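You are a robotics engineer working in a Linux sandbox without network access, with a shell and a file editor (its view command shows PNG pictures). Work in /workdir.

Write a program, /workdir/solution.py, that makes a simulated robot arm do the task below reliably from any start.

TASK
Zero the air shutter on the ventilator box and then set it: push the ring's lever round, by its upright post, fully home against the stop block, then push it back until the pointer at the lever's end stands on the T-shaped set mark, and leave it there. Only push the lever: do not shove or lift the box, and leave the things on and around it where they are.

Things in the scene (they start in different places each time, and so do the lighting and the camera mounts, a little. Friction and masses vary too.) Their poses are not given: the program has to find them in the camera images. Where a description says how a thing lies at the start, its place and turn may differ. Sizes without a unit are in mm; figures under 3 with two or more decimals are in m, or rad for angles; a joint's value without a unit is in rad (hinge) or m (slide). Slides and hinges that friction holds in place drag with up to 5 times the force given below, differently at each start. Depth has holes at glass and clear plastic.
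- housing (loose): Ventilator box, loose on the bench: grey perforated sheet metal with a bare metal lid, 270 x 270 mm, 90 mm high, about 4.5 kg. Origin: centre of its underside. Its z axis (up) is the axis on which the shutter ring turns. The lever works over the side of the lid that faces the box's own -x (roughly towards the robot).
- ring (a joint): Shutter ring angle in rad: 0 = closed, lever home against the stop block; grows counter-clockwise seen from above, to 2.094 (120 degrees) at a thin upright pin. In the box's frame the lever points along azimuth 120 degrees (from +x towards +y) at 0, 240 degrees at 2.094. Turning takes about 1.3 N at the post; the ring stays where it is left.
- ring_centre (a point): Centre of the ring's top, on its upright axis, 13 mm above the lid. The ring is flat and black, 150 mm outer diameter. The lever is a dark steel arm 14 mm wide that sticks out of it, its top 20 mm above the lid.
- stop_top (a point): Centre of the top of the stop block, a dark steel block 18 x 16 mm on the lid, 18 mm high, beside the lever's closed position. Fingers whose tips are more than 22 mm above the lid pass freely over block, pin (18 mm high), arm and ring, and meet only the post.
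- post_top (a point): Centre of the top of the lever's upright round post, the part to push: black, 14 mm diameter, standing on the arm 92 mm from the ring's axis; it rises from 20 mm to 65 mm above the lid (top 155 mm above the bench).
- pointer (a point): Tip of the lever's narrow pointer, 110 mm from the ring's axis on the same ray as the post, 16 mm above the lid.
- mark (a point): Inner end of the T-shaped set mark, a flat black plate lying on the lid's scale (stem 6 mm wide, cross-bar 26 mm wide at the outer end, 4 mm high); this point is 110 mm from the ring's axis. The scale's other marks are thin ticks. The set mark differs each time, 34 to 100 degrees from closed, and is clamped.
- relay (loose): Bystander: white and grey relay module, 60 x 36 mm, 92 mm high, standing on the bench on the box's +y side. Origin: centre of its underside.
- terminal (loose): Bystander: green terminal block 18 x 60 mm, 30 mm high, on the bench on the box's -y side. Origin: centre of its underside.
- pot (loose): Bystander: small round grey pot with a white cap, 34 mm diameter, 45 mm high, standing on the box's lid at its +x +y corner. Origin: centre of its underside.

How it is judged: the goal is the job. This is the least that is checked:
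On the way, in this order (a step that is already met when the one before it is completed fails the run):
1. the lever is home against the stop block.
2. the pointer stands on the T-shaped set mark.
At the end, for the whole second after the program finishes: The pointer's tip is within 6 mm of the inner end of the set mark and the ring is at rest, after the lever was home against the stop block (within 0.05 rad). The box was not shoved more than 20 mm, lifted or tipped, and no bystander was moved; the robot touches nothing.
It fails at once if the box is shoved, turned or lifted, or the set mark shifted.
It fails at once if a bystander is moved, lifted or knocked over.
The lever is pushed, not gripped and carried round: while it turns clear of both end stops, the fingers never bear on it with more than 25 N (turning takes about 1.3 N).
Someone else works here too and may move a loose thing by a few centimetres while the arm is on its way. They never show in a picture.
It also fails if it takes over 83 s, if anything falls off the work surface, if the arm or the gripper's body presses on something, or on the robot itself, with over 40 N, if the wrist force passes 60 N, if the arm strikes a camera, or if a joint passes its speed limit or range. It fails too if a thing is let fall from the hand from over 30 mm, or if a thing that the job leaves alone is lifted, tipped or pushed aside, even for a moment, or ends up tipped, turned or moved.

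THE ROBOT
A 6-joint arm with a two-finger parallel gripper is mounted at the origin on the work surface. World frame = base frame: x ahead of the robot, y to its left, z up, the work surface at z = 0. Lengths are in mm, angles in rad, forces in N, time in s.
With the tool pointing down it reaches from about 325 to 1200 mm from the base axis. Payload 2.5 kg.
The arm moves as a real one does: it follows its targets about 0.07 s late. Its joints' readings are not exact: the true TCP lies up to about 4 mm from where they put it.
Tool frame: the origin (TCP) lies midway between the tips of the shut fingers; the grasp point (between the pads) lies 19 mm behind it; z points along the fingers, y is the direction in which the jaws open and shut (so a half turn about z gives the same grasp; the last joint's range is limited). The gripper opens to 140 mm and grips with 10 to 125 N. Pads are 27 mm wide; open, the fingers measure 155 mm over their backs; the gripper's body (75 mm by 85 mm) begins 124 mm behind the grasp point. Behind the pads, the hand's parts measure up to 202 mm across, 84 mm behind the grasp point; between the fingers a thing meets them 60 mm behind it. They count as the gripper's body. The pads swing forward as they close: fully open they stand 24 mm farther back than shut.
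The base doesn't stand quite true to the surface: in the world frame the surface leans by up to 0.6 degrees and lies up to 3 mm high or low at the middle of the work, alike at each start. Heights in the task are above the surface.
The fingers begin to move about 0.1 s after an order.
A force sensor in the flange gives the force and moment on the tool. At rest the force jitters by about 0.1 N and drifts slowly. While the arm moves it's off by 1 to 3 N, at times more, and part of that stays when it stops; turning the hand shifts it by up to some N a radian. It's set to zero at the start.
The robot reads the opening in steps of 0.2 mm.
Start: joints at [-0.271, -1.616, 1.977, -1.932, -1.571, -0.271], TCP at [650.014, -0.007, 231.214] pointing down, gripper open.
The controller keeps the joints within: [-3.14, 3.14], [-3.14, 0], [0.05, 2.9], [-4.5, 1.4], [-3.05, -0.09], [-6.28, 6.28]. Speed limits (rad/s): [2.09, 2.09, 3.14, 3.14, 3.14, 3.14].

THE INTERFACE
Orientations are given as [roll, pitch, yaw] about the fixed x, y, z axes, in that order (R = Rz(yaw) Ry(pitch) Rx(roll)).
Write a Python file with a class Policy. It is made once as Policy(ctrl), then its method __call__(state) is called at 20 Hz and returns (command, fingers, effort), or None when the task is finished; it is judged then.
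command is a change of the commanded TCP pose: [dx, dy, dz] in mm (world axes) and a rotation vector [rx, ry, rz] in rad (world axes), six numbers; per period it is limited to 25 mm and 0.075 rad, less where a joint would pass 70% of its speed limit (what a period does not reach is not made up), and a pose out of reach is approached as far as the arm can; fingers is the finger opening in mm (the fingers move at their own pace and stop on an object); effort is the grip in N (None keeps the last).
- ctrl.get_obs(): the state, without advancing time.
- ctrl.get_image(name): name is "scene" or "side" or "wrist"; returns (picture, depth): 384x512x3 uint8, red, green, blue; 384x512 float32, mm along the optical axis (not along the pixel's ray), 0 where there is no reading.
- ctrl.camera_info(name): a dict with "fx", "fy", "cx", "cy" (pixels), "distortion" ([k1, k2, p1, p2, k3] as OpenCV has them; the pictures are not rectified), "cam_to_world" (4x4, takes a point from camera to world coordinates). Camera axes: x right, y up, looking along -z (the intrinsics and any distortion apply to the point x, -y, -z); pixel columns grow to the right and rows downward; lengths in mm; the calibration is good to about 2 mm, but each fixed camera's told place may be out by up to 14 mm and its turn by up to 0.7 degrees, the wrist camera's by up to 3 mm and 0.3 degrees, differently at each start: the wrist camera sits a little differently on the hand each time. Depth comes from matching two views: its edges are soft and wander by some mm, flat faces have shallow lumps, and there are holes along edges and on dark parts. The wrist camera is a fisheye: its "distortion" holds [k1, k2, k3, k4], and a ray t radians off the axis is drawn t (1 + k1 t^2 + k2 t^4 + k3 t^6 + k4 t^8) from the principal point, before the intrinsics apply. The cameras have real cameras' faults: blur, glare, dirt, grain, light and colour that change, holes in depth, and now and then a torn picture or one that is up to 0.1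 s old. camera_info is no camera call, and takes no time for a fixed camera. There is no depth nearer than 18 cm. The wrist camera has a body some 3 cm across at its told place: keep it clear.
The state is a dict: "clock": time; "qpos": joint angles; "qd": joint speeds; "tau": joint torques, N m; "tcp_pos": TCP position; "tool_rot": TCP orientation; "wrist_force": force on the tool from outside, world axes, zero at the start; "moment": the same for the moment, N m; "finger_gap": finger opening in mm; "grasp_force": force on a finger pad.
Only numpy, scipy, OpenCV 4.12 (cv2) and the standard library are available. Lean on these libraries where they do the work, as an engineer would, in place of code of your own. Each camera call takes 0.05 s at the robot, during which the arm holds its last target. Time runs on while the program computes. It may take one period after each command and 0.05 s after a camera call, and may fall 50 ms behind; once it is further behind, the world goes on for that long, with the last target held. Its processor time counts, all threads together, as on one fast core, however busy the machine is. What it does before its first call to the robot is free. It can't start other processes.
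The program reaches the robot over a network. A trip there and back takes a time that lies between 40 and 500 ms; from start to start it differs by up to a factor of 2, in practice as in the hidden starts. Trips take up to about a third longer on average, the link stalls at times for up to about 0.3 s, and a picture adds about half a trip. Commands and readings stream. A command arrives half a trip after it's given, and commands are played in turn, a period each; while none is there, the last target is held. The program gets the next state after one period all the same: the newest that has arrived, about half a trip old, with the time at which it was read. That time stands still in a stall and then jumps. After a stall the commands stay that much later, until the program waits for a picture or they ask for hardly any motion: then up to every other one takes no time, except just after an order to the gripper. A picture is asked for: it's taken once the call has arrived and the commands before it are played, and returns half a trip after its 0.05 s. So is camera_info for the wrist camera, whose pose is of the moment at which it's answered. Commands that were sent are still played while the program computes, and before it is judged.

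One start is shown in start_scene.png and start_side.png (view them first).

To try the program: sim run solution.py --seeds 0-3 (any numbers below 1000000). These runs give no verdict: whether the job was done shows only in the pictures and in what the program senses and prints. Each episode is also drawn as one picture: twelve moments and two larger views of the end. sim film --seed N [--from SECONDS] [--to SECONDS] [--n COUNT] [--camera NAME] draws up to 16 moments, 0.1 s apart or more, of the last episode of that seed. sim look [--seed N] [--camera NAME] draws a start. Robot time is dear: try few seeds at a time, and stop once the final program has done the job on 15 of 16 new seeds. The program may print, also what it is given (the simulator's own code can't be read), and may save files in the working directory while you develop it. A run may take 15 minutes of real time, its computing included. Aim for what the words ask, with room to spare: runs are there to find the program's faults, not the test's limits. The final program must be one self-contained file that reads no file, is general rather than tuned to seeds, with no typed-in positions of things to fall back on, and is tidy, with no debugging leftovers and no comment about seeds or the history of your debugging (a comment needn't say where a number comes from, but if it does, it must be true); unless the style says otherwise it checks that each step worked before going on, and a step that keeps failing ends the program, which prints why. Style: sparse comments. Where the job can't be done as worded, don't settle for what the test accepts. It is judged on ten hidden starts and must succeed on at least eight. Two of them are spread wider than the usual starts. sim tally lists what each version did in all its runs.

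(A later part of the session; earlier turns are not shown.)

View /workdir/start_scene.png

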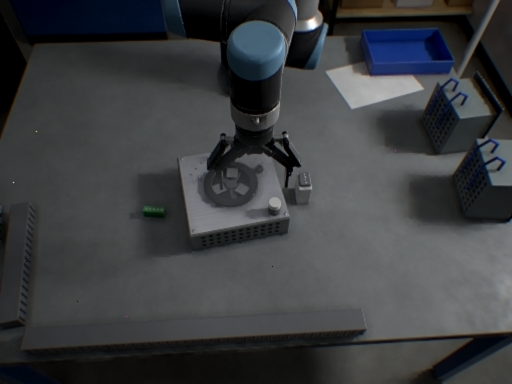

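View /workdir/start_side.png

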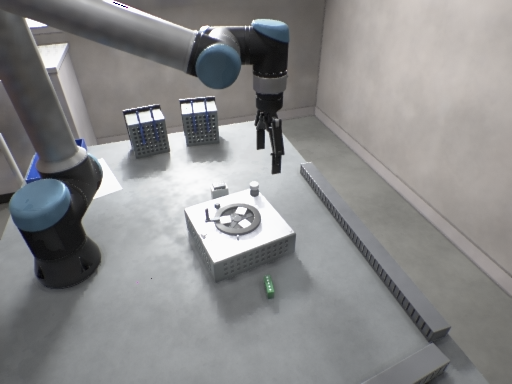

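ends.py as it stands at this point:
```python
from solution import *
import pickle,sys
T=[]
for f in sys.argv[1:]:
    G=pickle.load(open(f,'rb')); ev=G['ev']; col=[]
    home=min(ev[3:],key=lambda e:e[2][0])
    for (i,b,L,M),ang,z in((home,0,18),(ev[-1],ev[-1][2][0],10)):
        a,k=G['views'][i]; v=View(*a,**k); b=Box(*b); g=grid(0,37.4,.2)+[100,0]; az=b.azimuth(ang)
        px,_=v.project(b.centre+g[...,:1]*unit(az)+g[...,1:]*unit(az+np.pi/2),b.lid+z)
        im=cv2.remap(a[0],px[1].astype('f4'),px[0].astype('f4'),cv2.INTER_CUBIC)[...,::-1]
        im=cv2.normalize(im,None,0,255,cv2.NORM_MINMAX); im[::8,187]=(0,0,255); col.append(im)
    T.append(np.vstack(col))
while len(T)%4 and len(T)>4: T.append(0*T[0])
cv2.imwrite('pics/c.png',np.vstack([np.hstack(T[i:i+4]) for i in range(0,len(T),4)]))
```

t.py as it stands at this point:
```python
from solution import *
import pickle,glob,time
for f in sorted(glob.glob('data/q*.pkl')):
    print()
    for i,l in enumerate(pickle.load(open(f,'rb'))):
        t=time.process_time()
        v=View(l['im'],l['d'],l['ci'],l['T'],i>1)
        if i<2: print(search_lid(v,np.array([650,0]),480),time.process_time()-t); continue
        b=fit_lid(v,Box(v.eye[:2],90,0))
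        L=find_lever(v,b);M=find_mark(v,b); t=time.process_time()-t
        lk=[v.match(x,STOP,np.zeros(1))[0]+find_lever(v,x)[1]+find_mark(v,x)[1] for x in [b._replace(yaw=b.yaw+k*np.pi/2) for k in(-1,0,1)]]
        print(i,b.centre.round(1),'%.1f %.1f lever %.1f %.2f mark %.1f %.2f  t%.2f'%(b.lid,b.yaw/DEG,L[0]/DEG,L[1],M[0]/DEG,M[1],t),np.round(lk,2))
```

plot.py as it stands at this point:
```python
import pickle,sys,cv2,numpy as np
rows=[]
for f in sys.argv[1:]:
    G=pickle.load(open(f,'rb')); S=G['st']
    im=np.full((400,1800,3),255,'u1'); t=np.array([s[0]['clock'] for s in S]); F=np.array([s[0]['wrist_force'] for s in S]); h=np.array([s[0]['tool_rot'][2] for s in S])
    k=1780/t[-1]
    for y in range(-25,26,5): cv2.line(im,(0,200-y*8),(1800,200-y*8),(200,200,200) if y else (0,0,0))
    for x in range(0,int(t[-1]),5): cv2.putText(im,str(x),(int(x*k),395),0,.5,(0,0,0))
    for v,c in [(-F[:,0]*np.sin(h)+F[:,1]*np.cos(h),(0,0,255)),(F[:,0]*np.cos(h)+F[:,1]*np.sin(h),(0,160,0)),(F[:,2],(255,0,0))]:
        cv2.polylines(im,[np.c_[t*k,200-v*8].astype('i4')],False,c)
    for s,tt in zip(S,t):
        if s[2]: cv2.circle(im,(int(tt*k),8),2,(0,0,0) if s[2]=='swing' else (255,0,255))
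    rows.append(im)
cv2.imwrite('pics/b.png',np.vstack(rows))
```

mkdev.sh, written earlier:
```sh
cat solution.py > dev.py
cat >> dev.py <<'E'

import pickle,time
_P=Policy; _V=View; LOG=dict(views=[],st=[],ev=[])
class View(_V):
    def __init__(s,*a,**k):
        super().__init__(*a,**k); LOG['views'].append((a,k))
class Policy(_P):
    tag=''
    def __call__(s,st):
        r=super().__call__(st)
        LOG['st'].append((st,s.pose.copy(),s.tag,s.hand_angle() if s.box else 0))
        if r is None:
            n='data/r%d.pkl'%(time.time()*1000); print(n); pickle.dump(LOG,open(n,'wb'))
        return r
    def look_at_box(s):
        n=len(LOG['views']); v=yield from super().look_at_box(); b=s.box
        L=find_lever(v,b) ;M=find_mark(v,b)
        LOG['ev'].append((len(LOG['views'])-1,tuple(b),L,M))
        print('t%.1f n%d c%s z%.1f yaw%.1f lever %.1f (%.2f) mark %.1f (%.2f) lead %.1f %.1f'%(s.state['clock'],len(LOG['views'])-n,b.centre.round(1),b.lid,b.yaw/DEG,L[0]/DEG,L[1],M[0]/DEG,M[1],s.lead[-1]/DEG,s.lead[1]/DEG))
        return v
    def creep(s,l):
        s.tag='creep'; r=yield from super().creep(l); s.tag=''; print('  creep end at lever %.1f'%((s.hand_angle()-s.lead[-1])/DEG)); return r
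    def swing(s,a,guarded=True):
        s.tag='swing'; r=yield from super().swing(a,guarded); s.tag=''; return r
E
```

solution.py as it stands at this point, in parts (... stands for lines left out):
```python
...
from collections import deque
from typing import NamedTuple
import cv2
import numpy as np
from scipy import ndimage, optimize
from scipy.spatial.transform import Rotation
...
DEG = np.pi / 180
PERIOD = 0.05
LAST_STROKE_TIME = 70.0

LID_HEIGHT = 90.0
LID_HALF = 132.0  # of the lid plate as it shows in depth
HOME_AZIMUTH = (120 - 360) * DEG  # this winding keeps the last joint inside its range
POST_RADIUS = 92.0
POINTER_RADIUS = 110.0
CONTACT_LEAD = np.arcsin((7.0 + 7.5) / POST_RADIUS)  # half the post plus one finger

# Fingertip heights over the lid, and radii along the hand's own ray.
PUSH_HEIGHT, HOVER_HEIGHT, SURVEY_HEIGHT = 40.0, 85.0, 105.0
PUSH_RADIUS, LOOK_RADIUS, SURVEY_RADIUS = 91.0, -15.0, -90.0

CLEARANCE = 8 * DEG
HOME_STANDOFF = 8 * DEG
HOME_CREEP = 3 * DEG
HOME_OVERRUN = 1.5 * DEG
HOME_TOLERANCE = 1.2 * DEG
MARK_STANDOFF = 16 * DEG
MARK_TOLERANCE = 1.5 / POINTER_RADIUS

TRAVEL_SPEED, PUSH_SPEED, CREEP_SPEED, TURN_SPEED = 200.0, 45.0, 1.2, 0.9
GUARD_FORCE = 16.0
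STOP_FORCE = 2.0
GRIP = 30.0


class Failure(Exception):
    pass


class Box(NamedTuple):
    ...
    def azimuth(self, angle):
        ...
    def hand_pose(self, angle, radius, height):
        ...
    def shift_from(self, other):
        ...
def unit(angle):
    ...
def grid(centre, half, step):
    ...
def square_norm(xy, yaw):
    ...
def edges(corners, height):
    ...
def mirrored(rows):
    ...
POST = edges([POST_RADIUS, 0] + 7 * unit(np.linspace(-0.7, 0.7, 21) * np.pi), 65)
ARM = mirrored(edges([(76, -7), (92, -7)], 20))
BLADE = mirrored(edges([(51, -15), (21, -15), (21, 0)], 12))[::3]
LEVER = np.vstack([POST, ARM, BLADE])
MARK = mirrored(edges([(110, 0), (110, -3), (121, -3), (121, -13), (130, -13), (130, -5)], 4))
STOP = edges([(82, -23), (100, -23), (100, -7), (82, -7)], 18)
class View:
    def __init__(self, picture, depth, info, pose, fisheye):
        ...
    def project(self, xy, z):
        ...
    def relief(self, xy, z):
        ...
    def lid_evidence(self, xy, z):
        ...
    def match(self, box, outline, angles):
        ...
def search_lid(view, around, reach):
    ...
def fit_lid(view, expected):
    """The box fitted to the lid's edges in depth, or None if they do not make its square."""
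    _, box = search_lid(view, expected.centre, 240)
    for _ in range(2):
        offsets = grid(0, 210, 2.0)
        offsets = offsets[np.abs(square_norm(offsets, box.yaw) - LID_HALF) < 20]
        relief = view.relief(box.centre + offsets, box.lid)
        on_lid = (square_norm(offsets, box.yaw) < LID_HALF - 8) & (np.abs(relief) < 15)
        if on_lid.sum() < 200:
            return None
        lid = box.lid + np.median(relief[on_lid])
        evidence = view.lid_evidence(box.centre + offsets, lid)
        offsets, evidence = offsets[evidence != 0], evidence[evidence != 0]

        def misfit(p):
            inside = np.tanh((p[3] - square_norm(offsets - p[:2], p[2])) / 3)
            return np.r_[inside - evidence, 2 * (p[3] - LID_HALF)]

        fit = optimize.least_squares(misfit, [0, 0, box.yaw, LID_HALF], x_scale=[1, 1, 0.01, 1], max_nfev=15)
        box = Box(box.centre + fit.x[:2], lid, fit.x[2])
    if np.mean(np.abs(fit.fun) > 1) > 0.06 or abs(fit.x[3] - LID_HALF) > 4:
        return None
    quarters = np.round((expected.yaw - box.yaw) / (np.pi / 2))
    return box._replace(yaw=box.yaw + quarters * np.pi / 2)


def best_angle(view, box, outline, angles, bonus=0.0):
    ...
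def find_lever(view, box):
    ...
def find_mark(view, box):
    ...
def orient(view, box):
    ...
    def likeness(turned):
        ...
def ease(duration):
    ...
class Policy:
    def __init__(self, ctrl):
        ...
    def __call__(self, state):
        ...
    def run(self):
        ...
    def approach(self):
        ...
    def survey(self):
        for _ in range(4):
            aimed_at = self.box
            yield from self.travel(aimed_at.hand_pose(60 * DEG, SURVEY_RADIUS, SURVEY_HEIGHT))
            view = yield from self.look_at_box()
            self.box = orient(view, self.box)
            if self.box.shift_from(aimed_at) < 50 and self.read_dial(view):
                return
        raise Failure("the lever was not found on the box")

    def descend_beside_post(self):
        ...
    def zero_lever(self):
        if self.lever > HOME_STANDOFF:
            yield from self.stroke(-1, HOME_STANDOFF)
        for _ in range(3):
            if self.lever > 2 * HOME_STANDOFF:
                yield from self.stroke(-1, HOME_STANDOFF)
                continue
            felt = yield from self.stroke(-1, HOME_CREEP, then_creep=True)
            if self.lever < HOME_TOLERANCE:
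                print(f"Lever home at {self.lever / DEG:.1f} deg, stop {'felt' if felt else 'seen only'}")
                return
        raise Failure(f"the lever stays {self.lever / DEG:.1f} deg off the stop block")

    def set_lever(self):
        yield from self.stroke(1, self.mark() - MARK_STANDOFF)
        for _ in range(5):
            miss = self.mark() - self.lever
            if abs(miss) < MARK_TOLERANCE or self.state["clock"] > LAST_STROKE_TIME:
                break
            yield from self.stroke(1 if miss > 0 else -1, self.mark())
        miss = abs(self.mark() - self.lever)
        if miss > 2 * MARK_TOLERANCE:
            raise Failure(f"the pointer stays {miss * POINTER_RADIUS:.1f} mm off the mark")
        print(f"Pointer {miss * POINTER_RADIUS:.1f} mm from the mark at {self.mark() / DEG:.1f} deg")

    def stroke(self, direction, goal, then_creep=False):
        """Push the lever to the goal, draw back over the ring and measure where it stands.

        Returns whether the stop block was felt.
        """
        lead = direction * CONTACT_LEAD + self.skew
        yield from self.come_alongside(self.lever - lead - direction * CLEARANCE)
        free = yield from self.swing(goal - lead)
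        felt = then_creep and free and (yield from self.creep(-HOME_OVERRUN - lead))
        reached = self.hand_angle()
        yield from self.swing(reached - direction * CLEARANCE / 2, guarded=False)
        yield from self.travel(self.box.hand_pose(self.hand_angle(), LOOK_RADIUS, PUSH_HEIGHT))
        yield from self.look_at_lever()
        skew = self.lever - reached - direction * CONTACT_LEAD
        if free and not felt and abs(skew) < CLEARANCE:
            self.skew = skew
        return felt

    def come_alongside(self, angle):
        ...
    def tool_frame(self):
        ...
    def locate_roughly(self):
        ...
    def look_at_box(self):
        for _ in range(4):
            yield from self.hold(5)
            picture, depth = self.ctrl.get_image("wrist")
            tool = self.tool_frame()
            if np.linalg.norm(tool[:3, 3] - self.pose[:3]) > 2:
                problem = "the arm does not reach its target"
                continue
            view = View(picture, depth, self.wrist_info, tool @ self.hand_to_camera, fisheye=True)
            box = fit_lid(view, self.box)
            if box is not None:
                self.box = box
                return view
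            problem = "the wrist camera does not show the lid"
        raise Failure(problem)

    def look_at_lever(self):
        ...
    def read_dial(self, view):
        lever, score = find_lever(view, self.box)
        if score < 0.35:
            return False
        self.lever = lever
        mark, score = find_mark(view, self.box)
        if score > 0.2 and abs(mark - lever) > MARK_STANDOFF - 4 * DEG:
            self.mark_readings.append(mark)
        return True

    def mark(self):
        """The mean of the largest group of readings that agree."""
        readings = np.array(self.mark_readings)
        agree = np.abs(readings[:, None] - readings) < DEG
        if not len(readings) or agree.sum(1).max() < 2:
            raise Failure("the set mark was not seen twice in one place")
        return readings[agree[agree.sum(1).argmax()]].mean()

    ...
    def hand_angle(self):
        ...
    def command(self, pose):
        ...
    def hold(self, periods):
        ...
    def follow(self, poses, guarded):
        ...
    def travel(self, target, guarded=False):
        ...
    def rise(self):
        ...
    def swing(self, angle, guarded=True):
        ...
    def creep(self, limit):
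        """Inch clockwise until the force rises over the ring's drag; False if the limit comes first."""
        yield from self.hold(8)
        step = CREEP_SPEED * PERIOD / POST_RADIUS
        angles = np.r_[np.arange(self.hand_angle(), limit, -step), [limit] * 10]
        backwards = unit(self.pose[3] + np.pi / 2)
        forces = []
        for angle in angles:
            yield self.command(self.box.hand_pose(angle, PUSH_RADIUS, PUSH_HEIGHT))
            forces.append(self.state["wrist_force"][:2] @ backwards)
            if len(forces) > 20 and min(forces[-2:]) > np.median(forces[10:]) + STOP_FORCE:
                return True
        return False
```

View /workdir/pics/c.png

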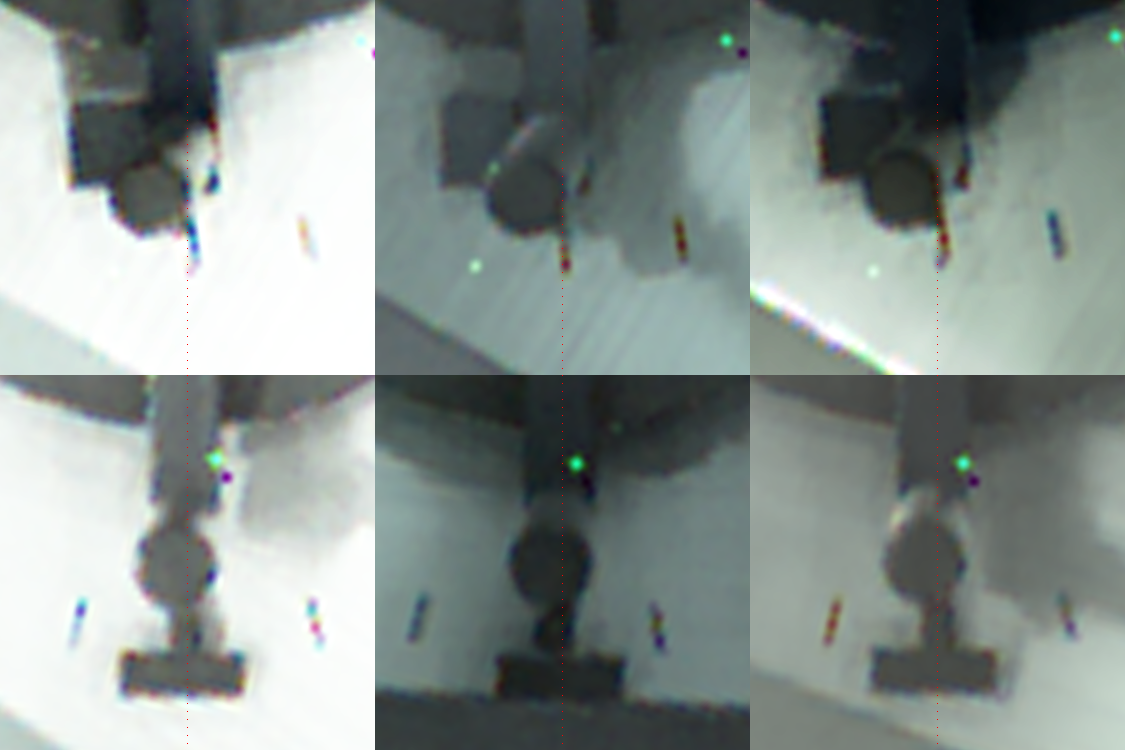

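```bash
cd /workdir; sh mkdev.sh; mkdir -p old; mv data/r*.pkl old/; sim run dev.py --seeds 10-17; python3 ends.py data/r*.pkl
```

View /workdir/pics/c.png

```text
seed 10: ran (35.13 s, 0.35 s of it while the program computed)
  peaks (forces smoothed over 0.04 s; joint_speed as a share of its limit): {'wrist_N': 3.55, 'joint_speed': 0.42}
  printed:
    t5.8 n1 c[592.3  16.7] z88.7 yaw-22.9 lever 71.3 (1.08) mark 43.5 (0.68) skew 0.0
    t7.6 n1 c[591.   19.7] z89.3 yaw-22.6 lever 70.9 (0.32) mark 42.4 (0.41) skew 0.0
    t8.8 n1 c[590.4  20.4] z89.5 yaw-22.8 lever 71.7 (0.40) mark 42.3 (0.34) skew 0.0
    t13.5 n1 c[587.9  18.8] z89.2 yaw-22.9 lever 9.4 (1.11) mark 43.4 (0.58) skew 0.0
      creep end at lever -1.5
    t24.0 n1 c[587.4  19.4] z89.1 yaw-22.8 lever -0.2 (1.00) mark 43.4 (0.64) skew 1.4
    Lever home at -0.2 deg, stop seen only
    t28.8 n1 c[587.2  19.4] z89.1 yaw-22.9 lever 27.8 (1.10) mark 43.4 (0.62) skew 2.7
    t32.7 n1 c[588.2  18.4] z89.2 yaw-23.0 lever 43.7 (1.01) mark 43.4 (0.59) skew 3.1
    Pointer 0.5 mm from the mark at 43.4 deg
    data/r1799218257888.pkl
seed 11: ran (36.84 s, 0.4 s of it while the program computed)
  peaks (forces smoothed over 0.04 s; joint_speed as a share of its limit): {'wrist_N': 15.03, 'joint_speed': 0.41}
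  printed:
    t6.1 n1 c[564.9 -36. ] z89.3 yaw-28.3 lever 37.0 (1.14) mark 95.3 (0.70) skew 0.0
    t8.1 n1 c[561.3 -31.8] z89.8 yaw-28.2 lever 36.1 (0.30) mark 97.1 (0.42) skew 0.0
    t9.3 n1 c[559.9 -31.7] z90.0 yaw-28.4 lever 52.9 (0.34) mark 97.4 (0.26) skew 0.0
    t12.9 n1 c[562.4 -36.3] z89.6 yaw-28.5 lever 10.1 (1.05) mark 96.2 (0.80) skew 0.0
      creep end at lever 0.8
    t20.0 n1 c[561.8 -36. ] z89.5 yaw-28.4 lever -0.3 (0.93) mark 96.4 (0.75) skew 2.1
    Lever home at -0.3 deg, stop felt
    t26.8 n1 c[563.8 -34.6] z89.7 yaw-28.4 lever 79.8 (1.03) mark 96.2 (0.69) skew 2.1
    t30.9 n1 c[564.6 -33.7] z89.6 yaw-28.4 lever 95.2 (0.99) mark 95.8 (0.73) skew 1.9
    t34.4 n1 c[564.7 -33.9] z89.7 yaw-28.5 lever 95.3 (1.00) mark 95.7 (0.69) skew 1.1
    Pointer 1.4 mm from the mark at 96.0 deg
    data/r1799218261345.pkl
seed 12: ran (31.42 s, 0.3 s of it while the program computed)
  peaks (forces smoothed over 0.04 s; joint_speed as a share of its limit): {'wrist_N': 9.14, 'joint_speed': 0.46}
  printed:
    t5.0 n1 c[623.2 205.3] z91.8 yaw8.3 lever 55.6 (0.93) mark 49.3 (0.43) skew 0.0
    t6.8 n1 c[619.1 206.4] z92.6 yaw8.4 lever 59.1 (0.31) mark 48.7 (0.37) skew 0.0
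    t8.0 n1 c[617.8 206.1] z92.9 yaw8.3 lever 58.5 (0.37) mark 48.7 (0.24) skew 0.0
    t12.1 n1 c[619.5 206.6] z92.5 yaw8.4 lever 11.2 (0.94) mark 49.4 (0.70) skew 0.0
      creep end at lever 0.1
    t20.1 n1 c[619.3 207. ] z92.5 yaw8.4 lever -0.2 (0.82) mark 49.6 (0.68) skew 3.2
    Lever home at -0.2 deg, stop felt
    t25.1 n1 c[619.9 206.9] z92.5 yaw8.3 lever 32.3 (1.02) mark 49.5 (0.73) skew 3.2
    t29.1 n1 c[620.  206.4] z92.5 yaw8.4 lever 49.3 (0.88) mark 49.5 (0.53) skew 2.0
    Pointer 0.4 mm from the mark at 49.5 deg
    data/r1799218254043.pkl
seed 13: ran (35.99 s, 0.39 s of it while the program computed)
  peaks (forces smoothed over 0.04 s; joint_speed as a share of its limit): {'wrist_N': 13.5, 'joint_speed': 0.45}
  printed:
    t5.8 n1 c[586.1 146.4] z95.1 yaw14.6 lever 30.2 (1.00) mark 96.5 (0.70) skew 0.0
    t7.9 n1 c[579.1 147.1] z95.1 yaw14.6 lever 31.9 (0.30) mark 98.5 (0.33) skew 0.0
    t9.3 n1 c[577.9 146.4] z94.9 yaw14.5 lever 32.6 (0.38) mark 98.7 (0.15) skew 0.0
    t12.8 n1 c[583.6 146.7] z94.8 yaw14.5 lever 11.8 (0.75) mark 97.2 (0.72) skew 0.0
      creep end at lever 2.0
    t18.4 n1 c[583.7 146.9] z94.7 yaw14.7 lever 0.0 (0.76) mark 97.2 (0.77) skew 3.8
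    Lever home at 0.0 deg, stop felt
    t25.6 n1 c[583.5 146.5] z94.8 yaw14.5 lever 78.2 (0.83) mark 97.1 (0.64) skew 3.8
    t29.8 n1 c[583.8 146.6] z94.7 yaw14.6 lever 96.2 (0.90) mark 96.9 (0.68) skew 1.0
    t33.4 n1 c[583.7 146.6] z94.6 yaw14.6 lever 97.1 (0.91) mark 97.1 (0.62) skew 0.2
    Pointer 0.2 mm from the mark at 97.0 deg
    data/r1799218258967.pkl
seed 14: ran (36.7 s, 0.33 s of it while the program computed)
  peaks (forces smoothed over 0.04 s; joint_speed as a share of its limit): {'wrist_N': 13.76, 'joint_speed': 0.44}
  printed:
    t5.2 n1 c[637.4  65.9] z90.3 yaw34.3 lever 83.7 (0.93) mark 70.5 (0.50) skew 0.0
    t7.2 n1 c[634.5  66.3] z90.5 yaw34.3 lever 84.0 (0.40) mark 70.1 (0.61) skew 0.0
    t8.5 n1 c[634.7  65.9] z90.8 yaw34.1 lever 85.2 (0.43) mark 70.3 (0.60) skew 0.0
    t13.8 n1 c[635.5  64.2] z90.8 yaw34.2 lever 8.9 (0.91) mark 70.8 (0.64) skew 0.0
      creep end at lever -1.5
    t24.1 n1 c[634.8  63.8] z90.7 yaw34.3 lever -0.4 (0.85) mark 70.9 (0.61) skew 0.9
    Lever home at -0.4 deg, stop felt
    t30.1 n1 c[636.1  65.1] z90.6 yaw34.2 lever 55.8 (0.83) mark 70.7 (0.60) skew 0.9
    t34.2 n1 c[635.7  65.4] z90.6 yaw34.2 lever 71.1 (0.71) mark 70.7 (0.69) skew 2.0
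    Pointer 0.7 mm from the mark at 70.7 deg
    data/r1799218306249.pkl
seed 15: ran (36.29 s, 0.38 s of it while the program computed)
  peaks (forces smoothed over 0.04 s; joint_speed as a share of its limit): {'wrist_N': 11.62, 'joint_speed': 0.44}
  printed:
    t5.9 n1 c[587.2 162.6] z91.9 yaw-19.8 lever 76.3 (1.04) mark 43.6 (0.68) skew 0.0
    t7.8 n1 c[587.8 165.6] z93.0 yaw-19.7 lever 77.1 (0.34) mark 43.3 (0.23) skew 0.0
    t9.1 n1 c[587.  165.8] z93.0 yaw-20.0 lever 77.9 (0.33) mark 43.5 (0.24) skew 0.0
    t14.2 n1 c[583.1 165.7] z92.4 yaw-20.0 lever 10.3 (0.96) mark 43.8 (0.74) skew 0.0
      creep end at lever -1.5
    t24.8 n1 c[582.5 166.6] z92.4 yaw-20.0 lever 0.2 (0.83) mark 43.9 (0.68) skew 2.3
    Lever home at 0.2 deg, stop seen only
    t29.7 n1 c[582.5 166.5] z92.4 yaw-20.0 lever 26.6 (1.03) mark 43.8 (0.73) skew 4.0
    t33.8 n1 c[583.8 165.3] z92.4 yaw-20.0 lever 44.0 (1.05) mark 43.9 (0.70) skew 2.8
    Pointer 0.4 mm from the mark at 43.8 deg
    data/r1799218307642.pkl
seed 16: ran (36.63 s, 0.34 s of it while the program computed)
  peaks (forces smoothed over 0.04 s; joint_speed as a share of its limit): {'wrist_N': 3.79, 'joint_speed': 0.4}
  printed:
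    t6.2 n1 c[ 593.3 -103.4] z92.1 yaw-22.6 lever 81.9 (1.00) mark 36.2 (0.73) skew 0.0
    t8.2 n1 c[ 591.3 -100.7] z92.8 yaw-22.6 lever 81.7 (0.42) mark 35.2 (0.61) skew 0.0
    t9.5 n1 c[ 591.7 -100.6] z93.0 yaw-22.7 lever 81.9 (0.47) mark 35.4 (0.69) skew 0.0
    t14.8 n1 c[ 589.2 -102.8] z92.5 yaw-22.5 lever 8.0 (0.90) mark 35.9 (0.68) skew 0.0
      creep end at lever -1.5
    t25.5 n1 c[ 588.7 -102.6] z92.5 yaw-22.6 lever 0.5 (0.86) mark 36.1 (0.72) skew 0.0
    Lever home at 0.5 deg, stop seen only
    t30.1 n1 c[ 587.9 -102.4] z92.5 yaw-22.7 lever 19.6 (0.99) mark 36.2 (0.64) skew 2.0
    t34.1 n1 c[ 589.3 -102.6] z92.5 yaw-22.5 lever 36.8 (0.98) mark 36.0 (0.66) skew 1.5
    Pointer 1.3 mm from the mark at 36.1 deg
    data/r1799218311413.pkl
seed 17: ran (31.55 s, 0.28 s of it while the program computed)
  peaks (forces smoothed over 0.04 s; joint_speed as a share of its limit): {'wrist_N': 11.93, 'joint_speed': 0.4}
  printed:
    t5.8 n1 c[564.5 -84.4] z93.2 yaw-6.7 lever 43.1 (1.12) mark 60.0 (0.71) skew 0.0
    t7.9 n1 c[558.2 -82.5] z93.9 yaw-6.6 lever 48.5 (0.26) mark 59.7 (0.17) skew 0.0
    t9.2 n1 c[556.5 -82.2] z94.0 yaw-6.6 lever 63.7 (0.36) mark 34.8 (0.06) skew 0.0
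    t13.1 n1 c[561.2 -82.2] z93.7 yaw-6.6 lever 12.5 (1.07) mark 60.2 (0.68) skew 0.0
      creep end at lever 1.5
    t19.3 n1 c[561.  -81.8] z93.6 yaw-6.7 lever -0.5 (0.94) mark 60.4 (0.58) skew 4.5
    Lever home at -0.5 deg, stop felt
    t24.9 n1 c[561.1 -82.5] z93.6 yaw-6.7 lever 40.9 (1.02) mark 60.3 (0.65) skew 4.5
    t29.0 n1 c[561.3 -83. ] z93.7 yaw-6.8 lever 60.5 (0.88) mark 60.2 (0.54) skew 1.2
    Pointer 0.5 mm from the mark at 60.2 deg
    data/r1799218305252.pkl
seed 10 drawn, picture: /workdir/pics/film_19_10.png
seed 11 drawn, picture: /workdir/pics/film_19_11.png
seed 12 drawn, picture: /workdir/pics/film_19_12.png
seed 13 drawn, picture: /workdir/pics/film_19_13.png
seed 14 drawn, picture: /workdir/pics/film_19_14.png
seed 15 drawn, picture: /workdir/pics/film_19_15.png
seed 16 drawn, picture: /workdir/pics/film_19_16.png
seed 17 drawn, picture: /workdir/pics/film_19_17.png
8 run
```

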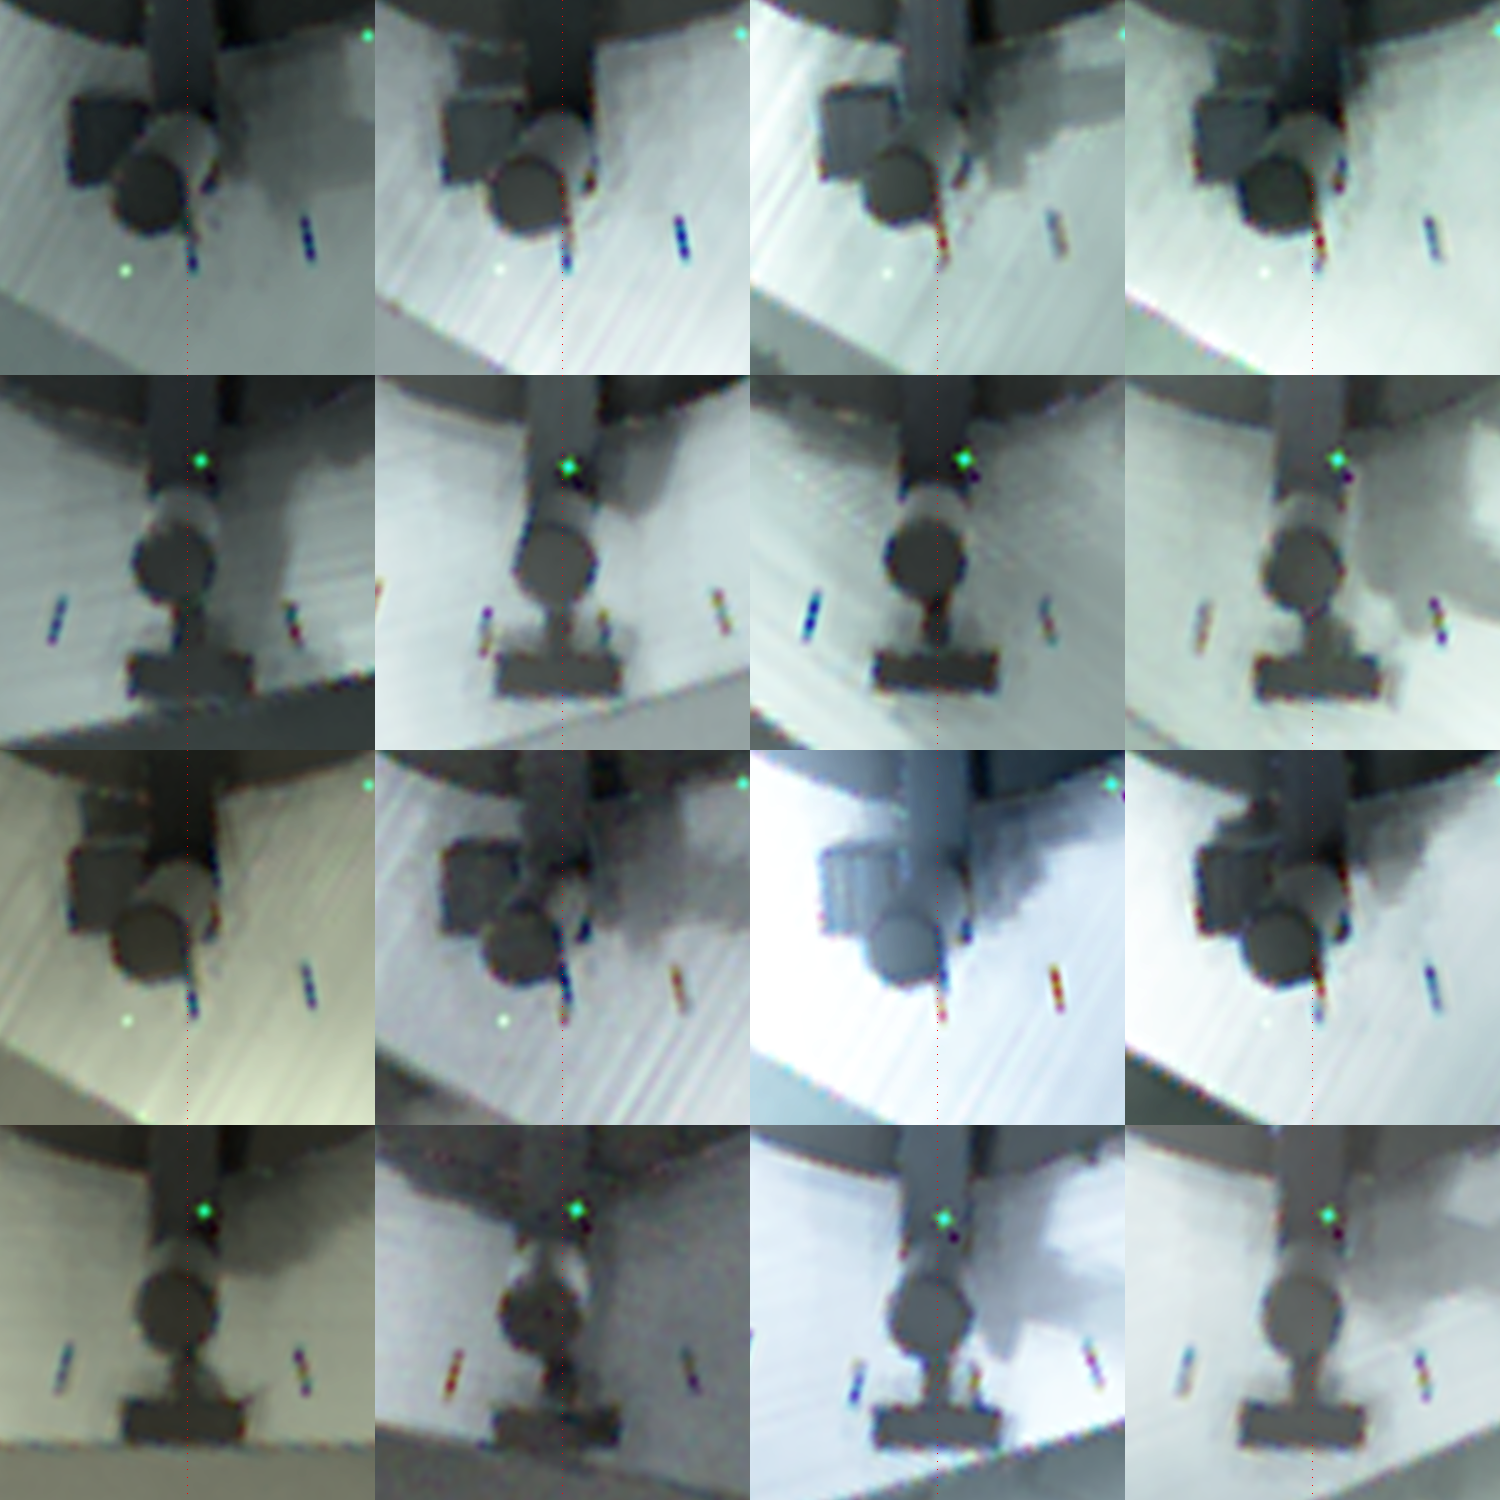

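```bash
cd /workdir; python3 - <<'E'
s=open('solution.py').read()
def rep(a,b):
    global s
    assert s.count(a)==1,a
    s=s.replace(a,b)
rep('HOME_OVERRUN = 1.5','HOME_OVERRUN = 2.5')
rep('STOP_FORCE = 2.0\n','STOP_FORCE = 2.0\nMAX_DRAG = 6.5\n')
rep('''        for _ in range(4):
            aimed_at = self.box
            yield from self.travel(aimed_at.hand_pose(60 * DEG, SURVEY_RADIUS, SURVEY_HEIGHT))''','''        for angle in (60, 60, 45, 75):
            aimed_at = self.box
            yield from self.travel(aimed_at.hand_pose(angle * DEG, SURVEY_RADIUS, SURVEY_HEIGHT))''')
rep('''            if self.lever < HOME_TOLERANCE:
                print(f"Lever home at {self.lever / DEG:.1f} deg, stop {'felt' if felt else 'seen only'}")
                return
        raise Failure(f"the lever stays {self.lever / DEG:.1f} deg off the stop block")''','''            if felt and self.lever < HOME_TOLERANCE:
                print(f"Stop block felt, lever seen at {self.lever / DEG:.1f} deg")
                return
        raise Failure(f"the lever, at {self.lever / DEG:.1f} deg, was not both felt and seen at the stop block")''')
rep('''    def set_lever(self):
''','''    def set_lever(self):
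        for angle in (40, 65, 90):
            if self.mark() is None:
                yield from self.travel(self.box.hand_pose(angle * DEG, LOOK_RADIUS, PUSH_HEIGHT))
                yield from self.look_at_lever()
        if self.mark() is None:
            raise Failure("the set mark was not seen twice in one place")
''')
rep('''        """The mean of the largest group of readings that agree."""''','''        """The mean of the largest group of readings that agree; None unless two do."""''')
rep('''            raise Failure("the set mark was not seen twice in one place")
        return readings''','''            return None
        return readings''')
a=s.index('        yield from self.come_alongside(self.lever'); b=s.index('    # Seeing')
s=s[:a]+'''        alongside = yield from self.come_alongside(self.lever - lead - direction * CLEARANCE)
        free = alongside and (yield from self.swing(goal - lead))
        felt = free and then_creep and (yield from self.creep(-HOME_OVERRUN - lead))
        reached = self.pose
        if alongside:
            yield from self.swing(self.hand_angle() - direction * CLEARANCE / 2, guarded=False)
        yield from self.travel(self.box.hand_pose(self.hand_angle(), LOOK_RADIUS, PUSH_HEIGHT))
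        yield from self.look_at_lever()
        post = self.box.centre + POST_RADIUS * unit(self.box.azimuth(self.lever))
        skew = (post - reached[:2]) @ unit(reached[3] + np.pi / 2) / POST_RADIUS - direction * CONTACT_LEAD
        if free and not felt and abs(skew) < CLEARANCE:
            self.skew = skew
        return felt

    def come_alongside(self, angle):
        """Reach the post's circle at the angle; inside the ring, turn first."""
        if np.linalg.norm(self.pose[:2] - self.box.centre) < PUSH_RADIUS / 2:
            yield from self.travel(self.box.hand_pose(angle, LOOK_RADIUS, PUSH_HEIGHT))
        return (yield from self.travel(self.box.hand_pose(angle, PUSH_RADIUS, PUSH_HEIGHT), guarded=True))

'''+s[b:]
rep('CONTACT_LEAD = np.arcsin((7.0 + 7.5) / POST_RADIUS)','CONTACT_LEAD = (7.0 + 7.5) / POST_RADIUS')
rep('score < 0.35','score < 0.45')
rep('''        forces = []
''','''        already_dragging = self.lever > HOME_CREEP + DEG
        rise = STOP_FORCE if already_dragging else STOP_FORCE + MAX_DRAG
        forces = []
''')
rep('np.median(forces[10:]) + STOP_FORCE','np.median(forces[10:30]) + rise')
open('solution.py','w').write(s)
E
cat > t.py <<'E'
from solution import *
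import solution,pickle,glob
ls=optimize.least_squares
def spy(*a,**k):
    global last; last=ls(*a,**k); return last
solution.optimize.least_squares=spy
for f in sorted(glob.glob('data/r*.pkl')+glob.glob('old/r*')):
    G=pickle.load(open(f,'rb')); F=np.array([s[0]['wrist_force'] for s in G['st']]); sw=np.array([s[2]=='swing' for s in G['st']])
    J=np.linalg.norm(F[6:]-F[:-6],axis=1); cr=np.array([s[2]=='creep' for s in G['st']]); ok=~ndimage.binary_dilation(cr,iterations=30)[6:]
    o=[]
    for i,b,L,M in G['ev']:
        a,k=G['views'][i]; fit_lid(View(*a,**k),Box(*b)); o.append('%.3f/%.1f'%(np.mean(abs(last.fun)>1),last.x[3]))
    a,k=G['views'][0]; sc,b=search_lid(View(*a,**k),np.array([650,0]),480)
    q=np.array([s[0]['qpos'] for s in G['st']])
    print('jump %.1f j6 %.2f'%(J[ok].max(),q[:,5].max()),round(sc,2),(b.centre-G['ev'][0][1][0]).round(),*o)
E
python3 t.py
```

```text
jump 6.1 j6 4.59 0.92 [21. -7.] 0.010/132.6 0.010/132.6 0.006/132.4 0.008/131.9 0.006/132.1 0.009/132.1 0.007/131.9
jump 4.6 j6 4.82 0.82 [22. 13.] 0.010/132.5 0.007/132.6 0.007/132.3 0.006/132.2 0.007/132.2 0.008/132.1 0.010/132.1
jump 8.2 j6 4.40 0.86 [10. -2.] 0.009/131.5 0.007/131.1 0.008/131.0 0.010/131.0 0.007/131.1 0.007/130.9 0.007/131.0 0.005/131.0
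jump 11.6 j6 4.81 0.74 [  7. -12.] 0.007/132.6 0.008/132.4 0.011/132.2 0.007/132.4 0.008/132.0 0.009/132.1 0.007/132.1 0.005/132.1
jump 7.3 j6 4.39 0.82 [25.  0.] 0.008/132.3 0.009/131.9 0.005/131.5 0.007/131.9 0.010/131.7 0.008/131.8 0.007/131.7
jump 8.7 j6 3.83 0.86 [7. 6.] 0.012/132.6 0.007/133.0 0.005/132.8 0.007/132.2 0.007/132.1 0.005/132.3 0.009/132.0
jump 12.8 j6 5.04 0.79 [21. -1.] 0.012/132.3 0.007/133.0 0.006/132.4 0.007/132.1 0.008/132.1 0.008/131.9 0.008/132.2
jump 5.3 j6 4.59 0.88 [21. 13.] 0.010/132.5 0.007/132.9 0.005/133.0 0.006/132.0 0.008/132.0 0.007/132.1 0.007/132.0
jump 6.0 j6 3.96 0.94 [15.  2.] 0.008/132.8 0.009/132.8 0.006/132.1 0.007/132.1 0.006/132.1 0.007/132.3 0.009/132.2
jump 4.5 j6 4.33 0.77 [18. 12.] 0.010/131.3 0.006/132.0 0.008/132.2 0.008/131.2 0.008/131.1 0.009/130.9 0.006/131.2
jump 10.6 j6 4.61 0.69 [ 6. -0.] 0.013/132.1 0.007/132.3 0.005/132.4 0.005/131.7 0.010/131.7 0.007/132.1 0.006/131.7 0.006/131.7 0.006/131.8
```

```bash
cd /workdir; sh mkdev.sh; mv data/r*.pkl old/; for k in 1 2; do cp dev.py dev$k.py; done
cat >> dev1.py <<'E'
_Q=Policy
class Policy(_Q):
    once=True
    def locate_roughly(s):
        b=super().locate_roughly(); return b._replace(yaw=b.yaw+np.pi/2*(1 if b.yaw<0 else -1))
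    def survey(s):
        yield from super().survey()
        if s.once: s.once=False; s.box=s.box._replace(centre=s.box.centre+[20,-25])
E
cat >> dev2.py <<'E'
_Q=Policy
class Policy(_Q):
    once=True
    def locate_roughly(s):
        b=super().locate_roughly(); return b._replace(yaw=b.yaw+np.pi/2*(1 if b.yaw<0 else -1))
    def creep(s,l):
        if s.once: s.once=False; l+=3.3*DEG
        return (yield from super().creep(l))
    def set_lever(s):
        s.mark_readings=[]
        yield from s.travel(s.box.hand_pose(40*DEG,LOOK_RADIUS,PUSH_HEIGHT)); yield from s.look_at_lever()
        yield from s.stroke(1,s.mark_readings[0]+5*DEG); s.mark_readings=s.mark_readings[:1]*2
        for _ in range(3):
            miss=s.mark()-s.lever
            if abs(miss)<MARK_TOLERANCE: break
            yield from s.stroke(1 if miss>0 else -1,s.mark())
E
sim run dev1.py --seeds 15-16; sim run dev2.py --seeds 14; sim run dev.py --seeds 10; python3 plot.py data/r*.pkl
```

View /workdir/pics/b.png

```text
seed 15: ran (39.26 s, 0.74 s of it while the program computed)
  peaks (forces smoothed over 0.04 s; joint_speed as a share of its limit): {'wrist_N': 15.72, 'joint_speed': 0.47}
  printed:
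    t4.2 n1 c[593.1 169.7] z92.0 yaw70.0 lever 107.8 (0.30) mark 29.4 (0.03) skew 0.0
    t7.1 n1 c[588.2 163.1] z91.9 yaw-20.1 lever 77.0 (1.10) mark 44.2 (0.75) skew 0.0
    t9.0 n1 c[587.7 164.2] z92.8 yaw-20.0 lever 76.9 (0.46) mark 43.2 (0.46) skew 0.0
    The box is 33 mm from where it was seen
    t11.2 n1 c[587.6 163.1] z92.1 yaw-20.1 lever 76.8 (1.09) mark 44.0 (0.76) skew 0.0
    t13.1 n1 c[587.9 165.4] z93.0 yaw-19.8 lever 77.3 (0.34) mark 43.5 (0.22) skew 0.0
    t14.4 n1 c[587.4 165.9] z93.1 yaw-20.0 lever 77.9 (0.32) mark 43.8 (0.30) skew 0.0
    t19.4 n1 c[583.4 165.8] z92.4 yaw-19.8 lever 10.2 (0.96) mark 43.8 (0.73) skew 0.0
      creep end at lever -0.0
    t27.6 n1 c[582.4 166.5] z92.4 yaw-20.1 lever -0.2 (0.83) mark 43.9 (0.69) skew 4.6
    Stop block felt, lever seen at -0.2 deg
    t32.5 n1 c[582.6 166.6] z92.4 yaw-20.0 lever 26.3 (1.05) mark 44.0 (0.73) skew 4.6
    t36.8 n1 c[583.8 165.4] z92.4 yaw-20.1 lever 44.3 (1.04) mark 44.0 (0.67) skew 2.8
    Pointer 0.6 mm from the mark at 44.0 deg
    data/r1799218472355.pkl
seed 16: ran (39.12 s, 0.33 s of it while the program computed)
  peaks (forces smoothed over 0.04 s; joint_speed as a share of its limit): {'wrist_N': 10.89, 'joint_speed': 0.41}
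  printed:
    t4.5 n1 c[594.7 -96.9] z92.1 yaw67.6 lever -6.5 (0.32) mark 30.0 (0.07) skew 0.0
    t7.2 n1 c[ 592.4 -103.5] z92.1 yaw-22.6 lever 81.7 (0.96) mark 35.8 (0.68) skew 0.0
    t9.1 n1 c[ 592.  -101.2] z92.8 yaw-22.4 lever 81.8 (0.58) mark 35.2 (0.64) skew 0.0
    The box is 34 mm from where it was seen
    t11.2 n1 c[ 592.5 -103.4] z92.2 yaw-22.5 lever 81.6 (0.96) mark 35.7 (0.70) skew 0.0
    t13.2 n1 c[ 591.3 -100.5] z92.9 yaw-22.7 lever 81.8 (0.43) mark 35.3 (0.68) skew 0.0
    t14.5 n1 c[ 591.3 -100.7] z93.0 yaw-22.6 lever 81.8 (0.45) mark 35.3 (0.63) skew 0.0
    t19.7 n1 c[ 589.3 -102.7] z92.5 yaw-22.5 lever 8.5 (0.86) mark 36.0 (0.73) skew 0.0
      creep end at lever -0.1
    t27.8 n1 c[ 588.7 -102.6] z92.5 yaw-22.6 lever -0.2 (0.87) mark 36.0 (0.75) skew 2.2
    Stop block felt, lever seen at -0.2 deg
    t32.5 n1 c[ 588.2 -102.3] z92.5 yaw-22.6 lever 19.3 (1.01) mark 36.2 (0.64) skew 2.2
    t36.6 n1 c[ 589.  -102.5] z92.5 yaw-22.6 lever 36.3 (0.96) mark 35.9 (0.62) skew 1.8
    Pointer 0.7 mm from the mark at 35.9 deg
    data/r1799218470498.pkl
seed 15 drawn, picture: /workdir/pics/film_21_15.png
seed 16 drawn, picture: /workdir/pics/film_21_16.png
2 run
seed 14: ran (55.18 s, 0.68 s of it while the program computed)
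  peaks (forces smoothed over 0.04 s; joint_speed as a share of its limit): {'wrist_N': 13.37, 'joint_speed': 0.44}
  printed:
    t6.9 n1 c[633.5  62.7] z90.4 yaw-55.6 lever 50.8 (0.30) mark 102.1 (0.09) skew 0.0
    t9.7 n1 c[637.5  65.7] z90.2 yaw34.3 lever 83.6 (0.95) mark 70.4 (0.51) skew 0.0
    t11.7 n1 c[634.5  66. ] z90.5 yaw34.2 lever 83.5 (0.39) mark 70.1 (0.61) skew 0.0
    t13.0 n1 c[634.3  65.8] z90.8 yaw34.2 lever 85.2 (0.45) mark 70.3 (0.61) skew 0.0
    t18.5 n1 c[635.3  64.3] z90.7 yaw34.2 lever 8.9 (0.91) mark 70.8 (0.62) skew 0.0
      creep end at lever 0.8
    t26.0 n1 c[634.7  63.7] z90.7 yaw34.3 lever 0.3 (0.83) mark 70.9 (0.62) skew 1.8
      creep end at lever -1.1
    t35.4 n1 c[634.9  63.7] z90.8 yaw34.2 lever -0.3 (0.88) mark 70.9 (0.64) skew 1.9
    Stop block felt, lever seen at -0.3 deg
    t37.0 n1 c[635.7  64.9] z90.6 yaw34.2 lever -0.5 (0.88) mark 70.8 (0.64) skew 1.9
    t44.3 n1 c[635.7  65.5] z90.6 yaw34.2 lever 76.4 (0.74) mark 70.5 (0.55) skew 1.9
    t48.6 n1 c[635.9  66.4] z90.6 yaw34.4 lever 69.7 (0.83) mark 70.5 (0.55) skew 2.1
    t52.6 n1 c[635.7  65.5] z90.7 yaw34.2 lever 71.3 (0.76) mark 70.8 (0.57) skew 0.9
    data/r1799218544456.pkl
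seed 14 drawn, picture: /workdir/pics/film_22_14.png
1 run
seed 10: ran (33.74 s, 0.44 s of it while the program computed)
  peaks (forces smoothed over 0.04 s; joint_speed as a share of its limit): {'wrist_N': 7.27, 'joint_speed': 0.42}
  printed:
    t5.8 n1 c[592.3  16.7] z88.7 yaw-22.9 lever 71.3 (1.08) mark 43.5 (0.68) skew 0.0
    t7.6 n1 c[591.   20.1] z89.4 yaw-22.6 lever 71.2 (0.34) mark 42.5 (0.37) skew 0.0
    t8.7 n1 c[590.4  20.3] z89.5 yaw-22.9 lever 71.6 (0.40) mark 42.3 (0.35) skew 0.0
    t13.5 n1 c[587.7  18.6] z89.1 yaw-22.9 lever 9.1 (1.15) mark 43.3 (0.60) skew 0.0
      creep end at lever -0.7
    t22.5 n1 c[587.3  19.8] z89.1 yaw-22.7 lever -0.9 (0.99) mark 43.4 (0.54) skew 3.1
    Stop block felt, lever seen at -0.9 deg
    t27.3 n1 c[587.2  19.4] z89.1 yaw-22.8 lever 27.4 (1.10) mark 43.4 (0.62) skew 3.1
    t31.3 n1 c[588.3  18.4] z89.2 yaw-23.0 lever 43.9 (1.02) mark 43.3 (0.56) skew 3.0
    Pointer 1.0 mm from the mark at 43.4 deg
    data/r1799218589272.pkl
seed 10 drawn, picture: /workdir/pics/film_23_10.png
1 run
```

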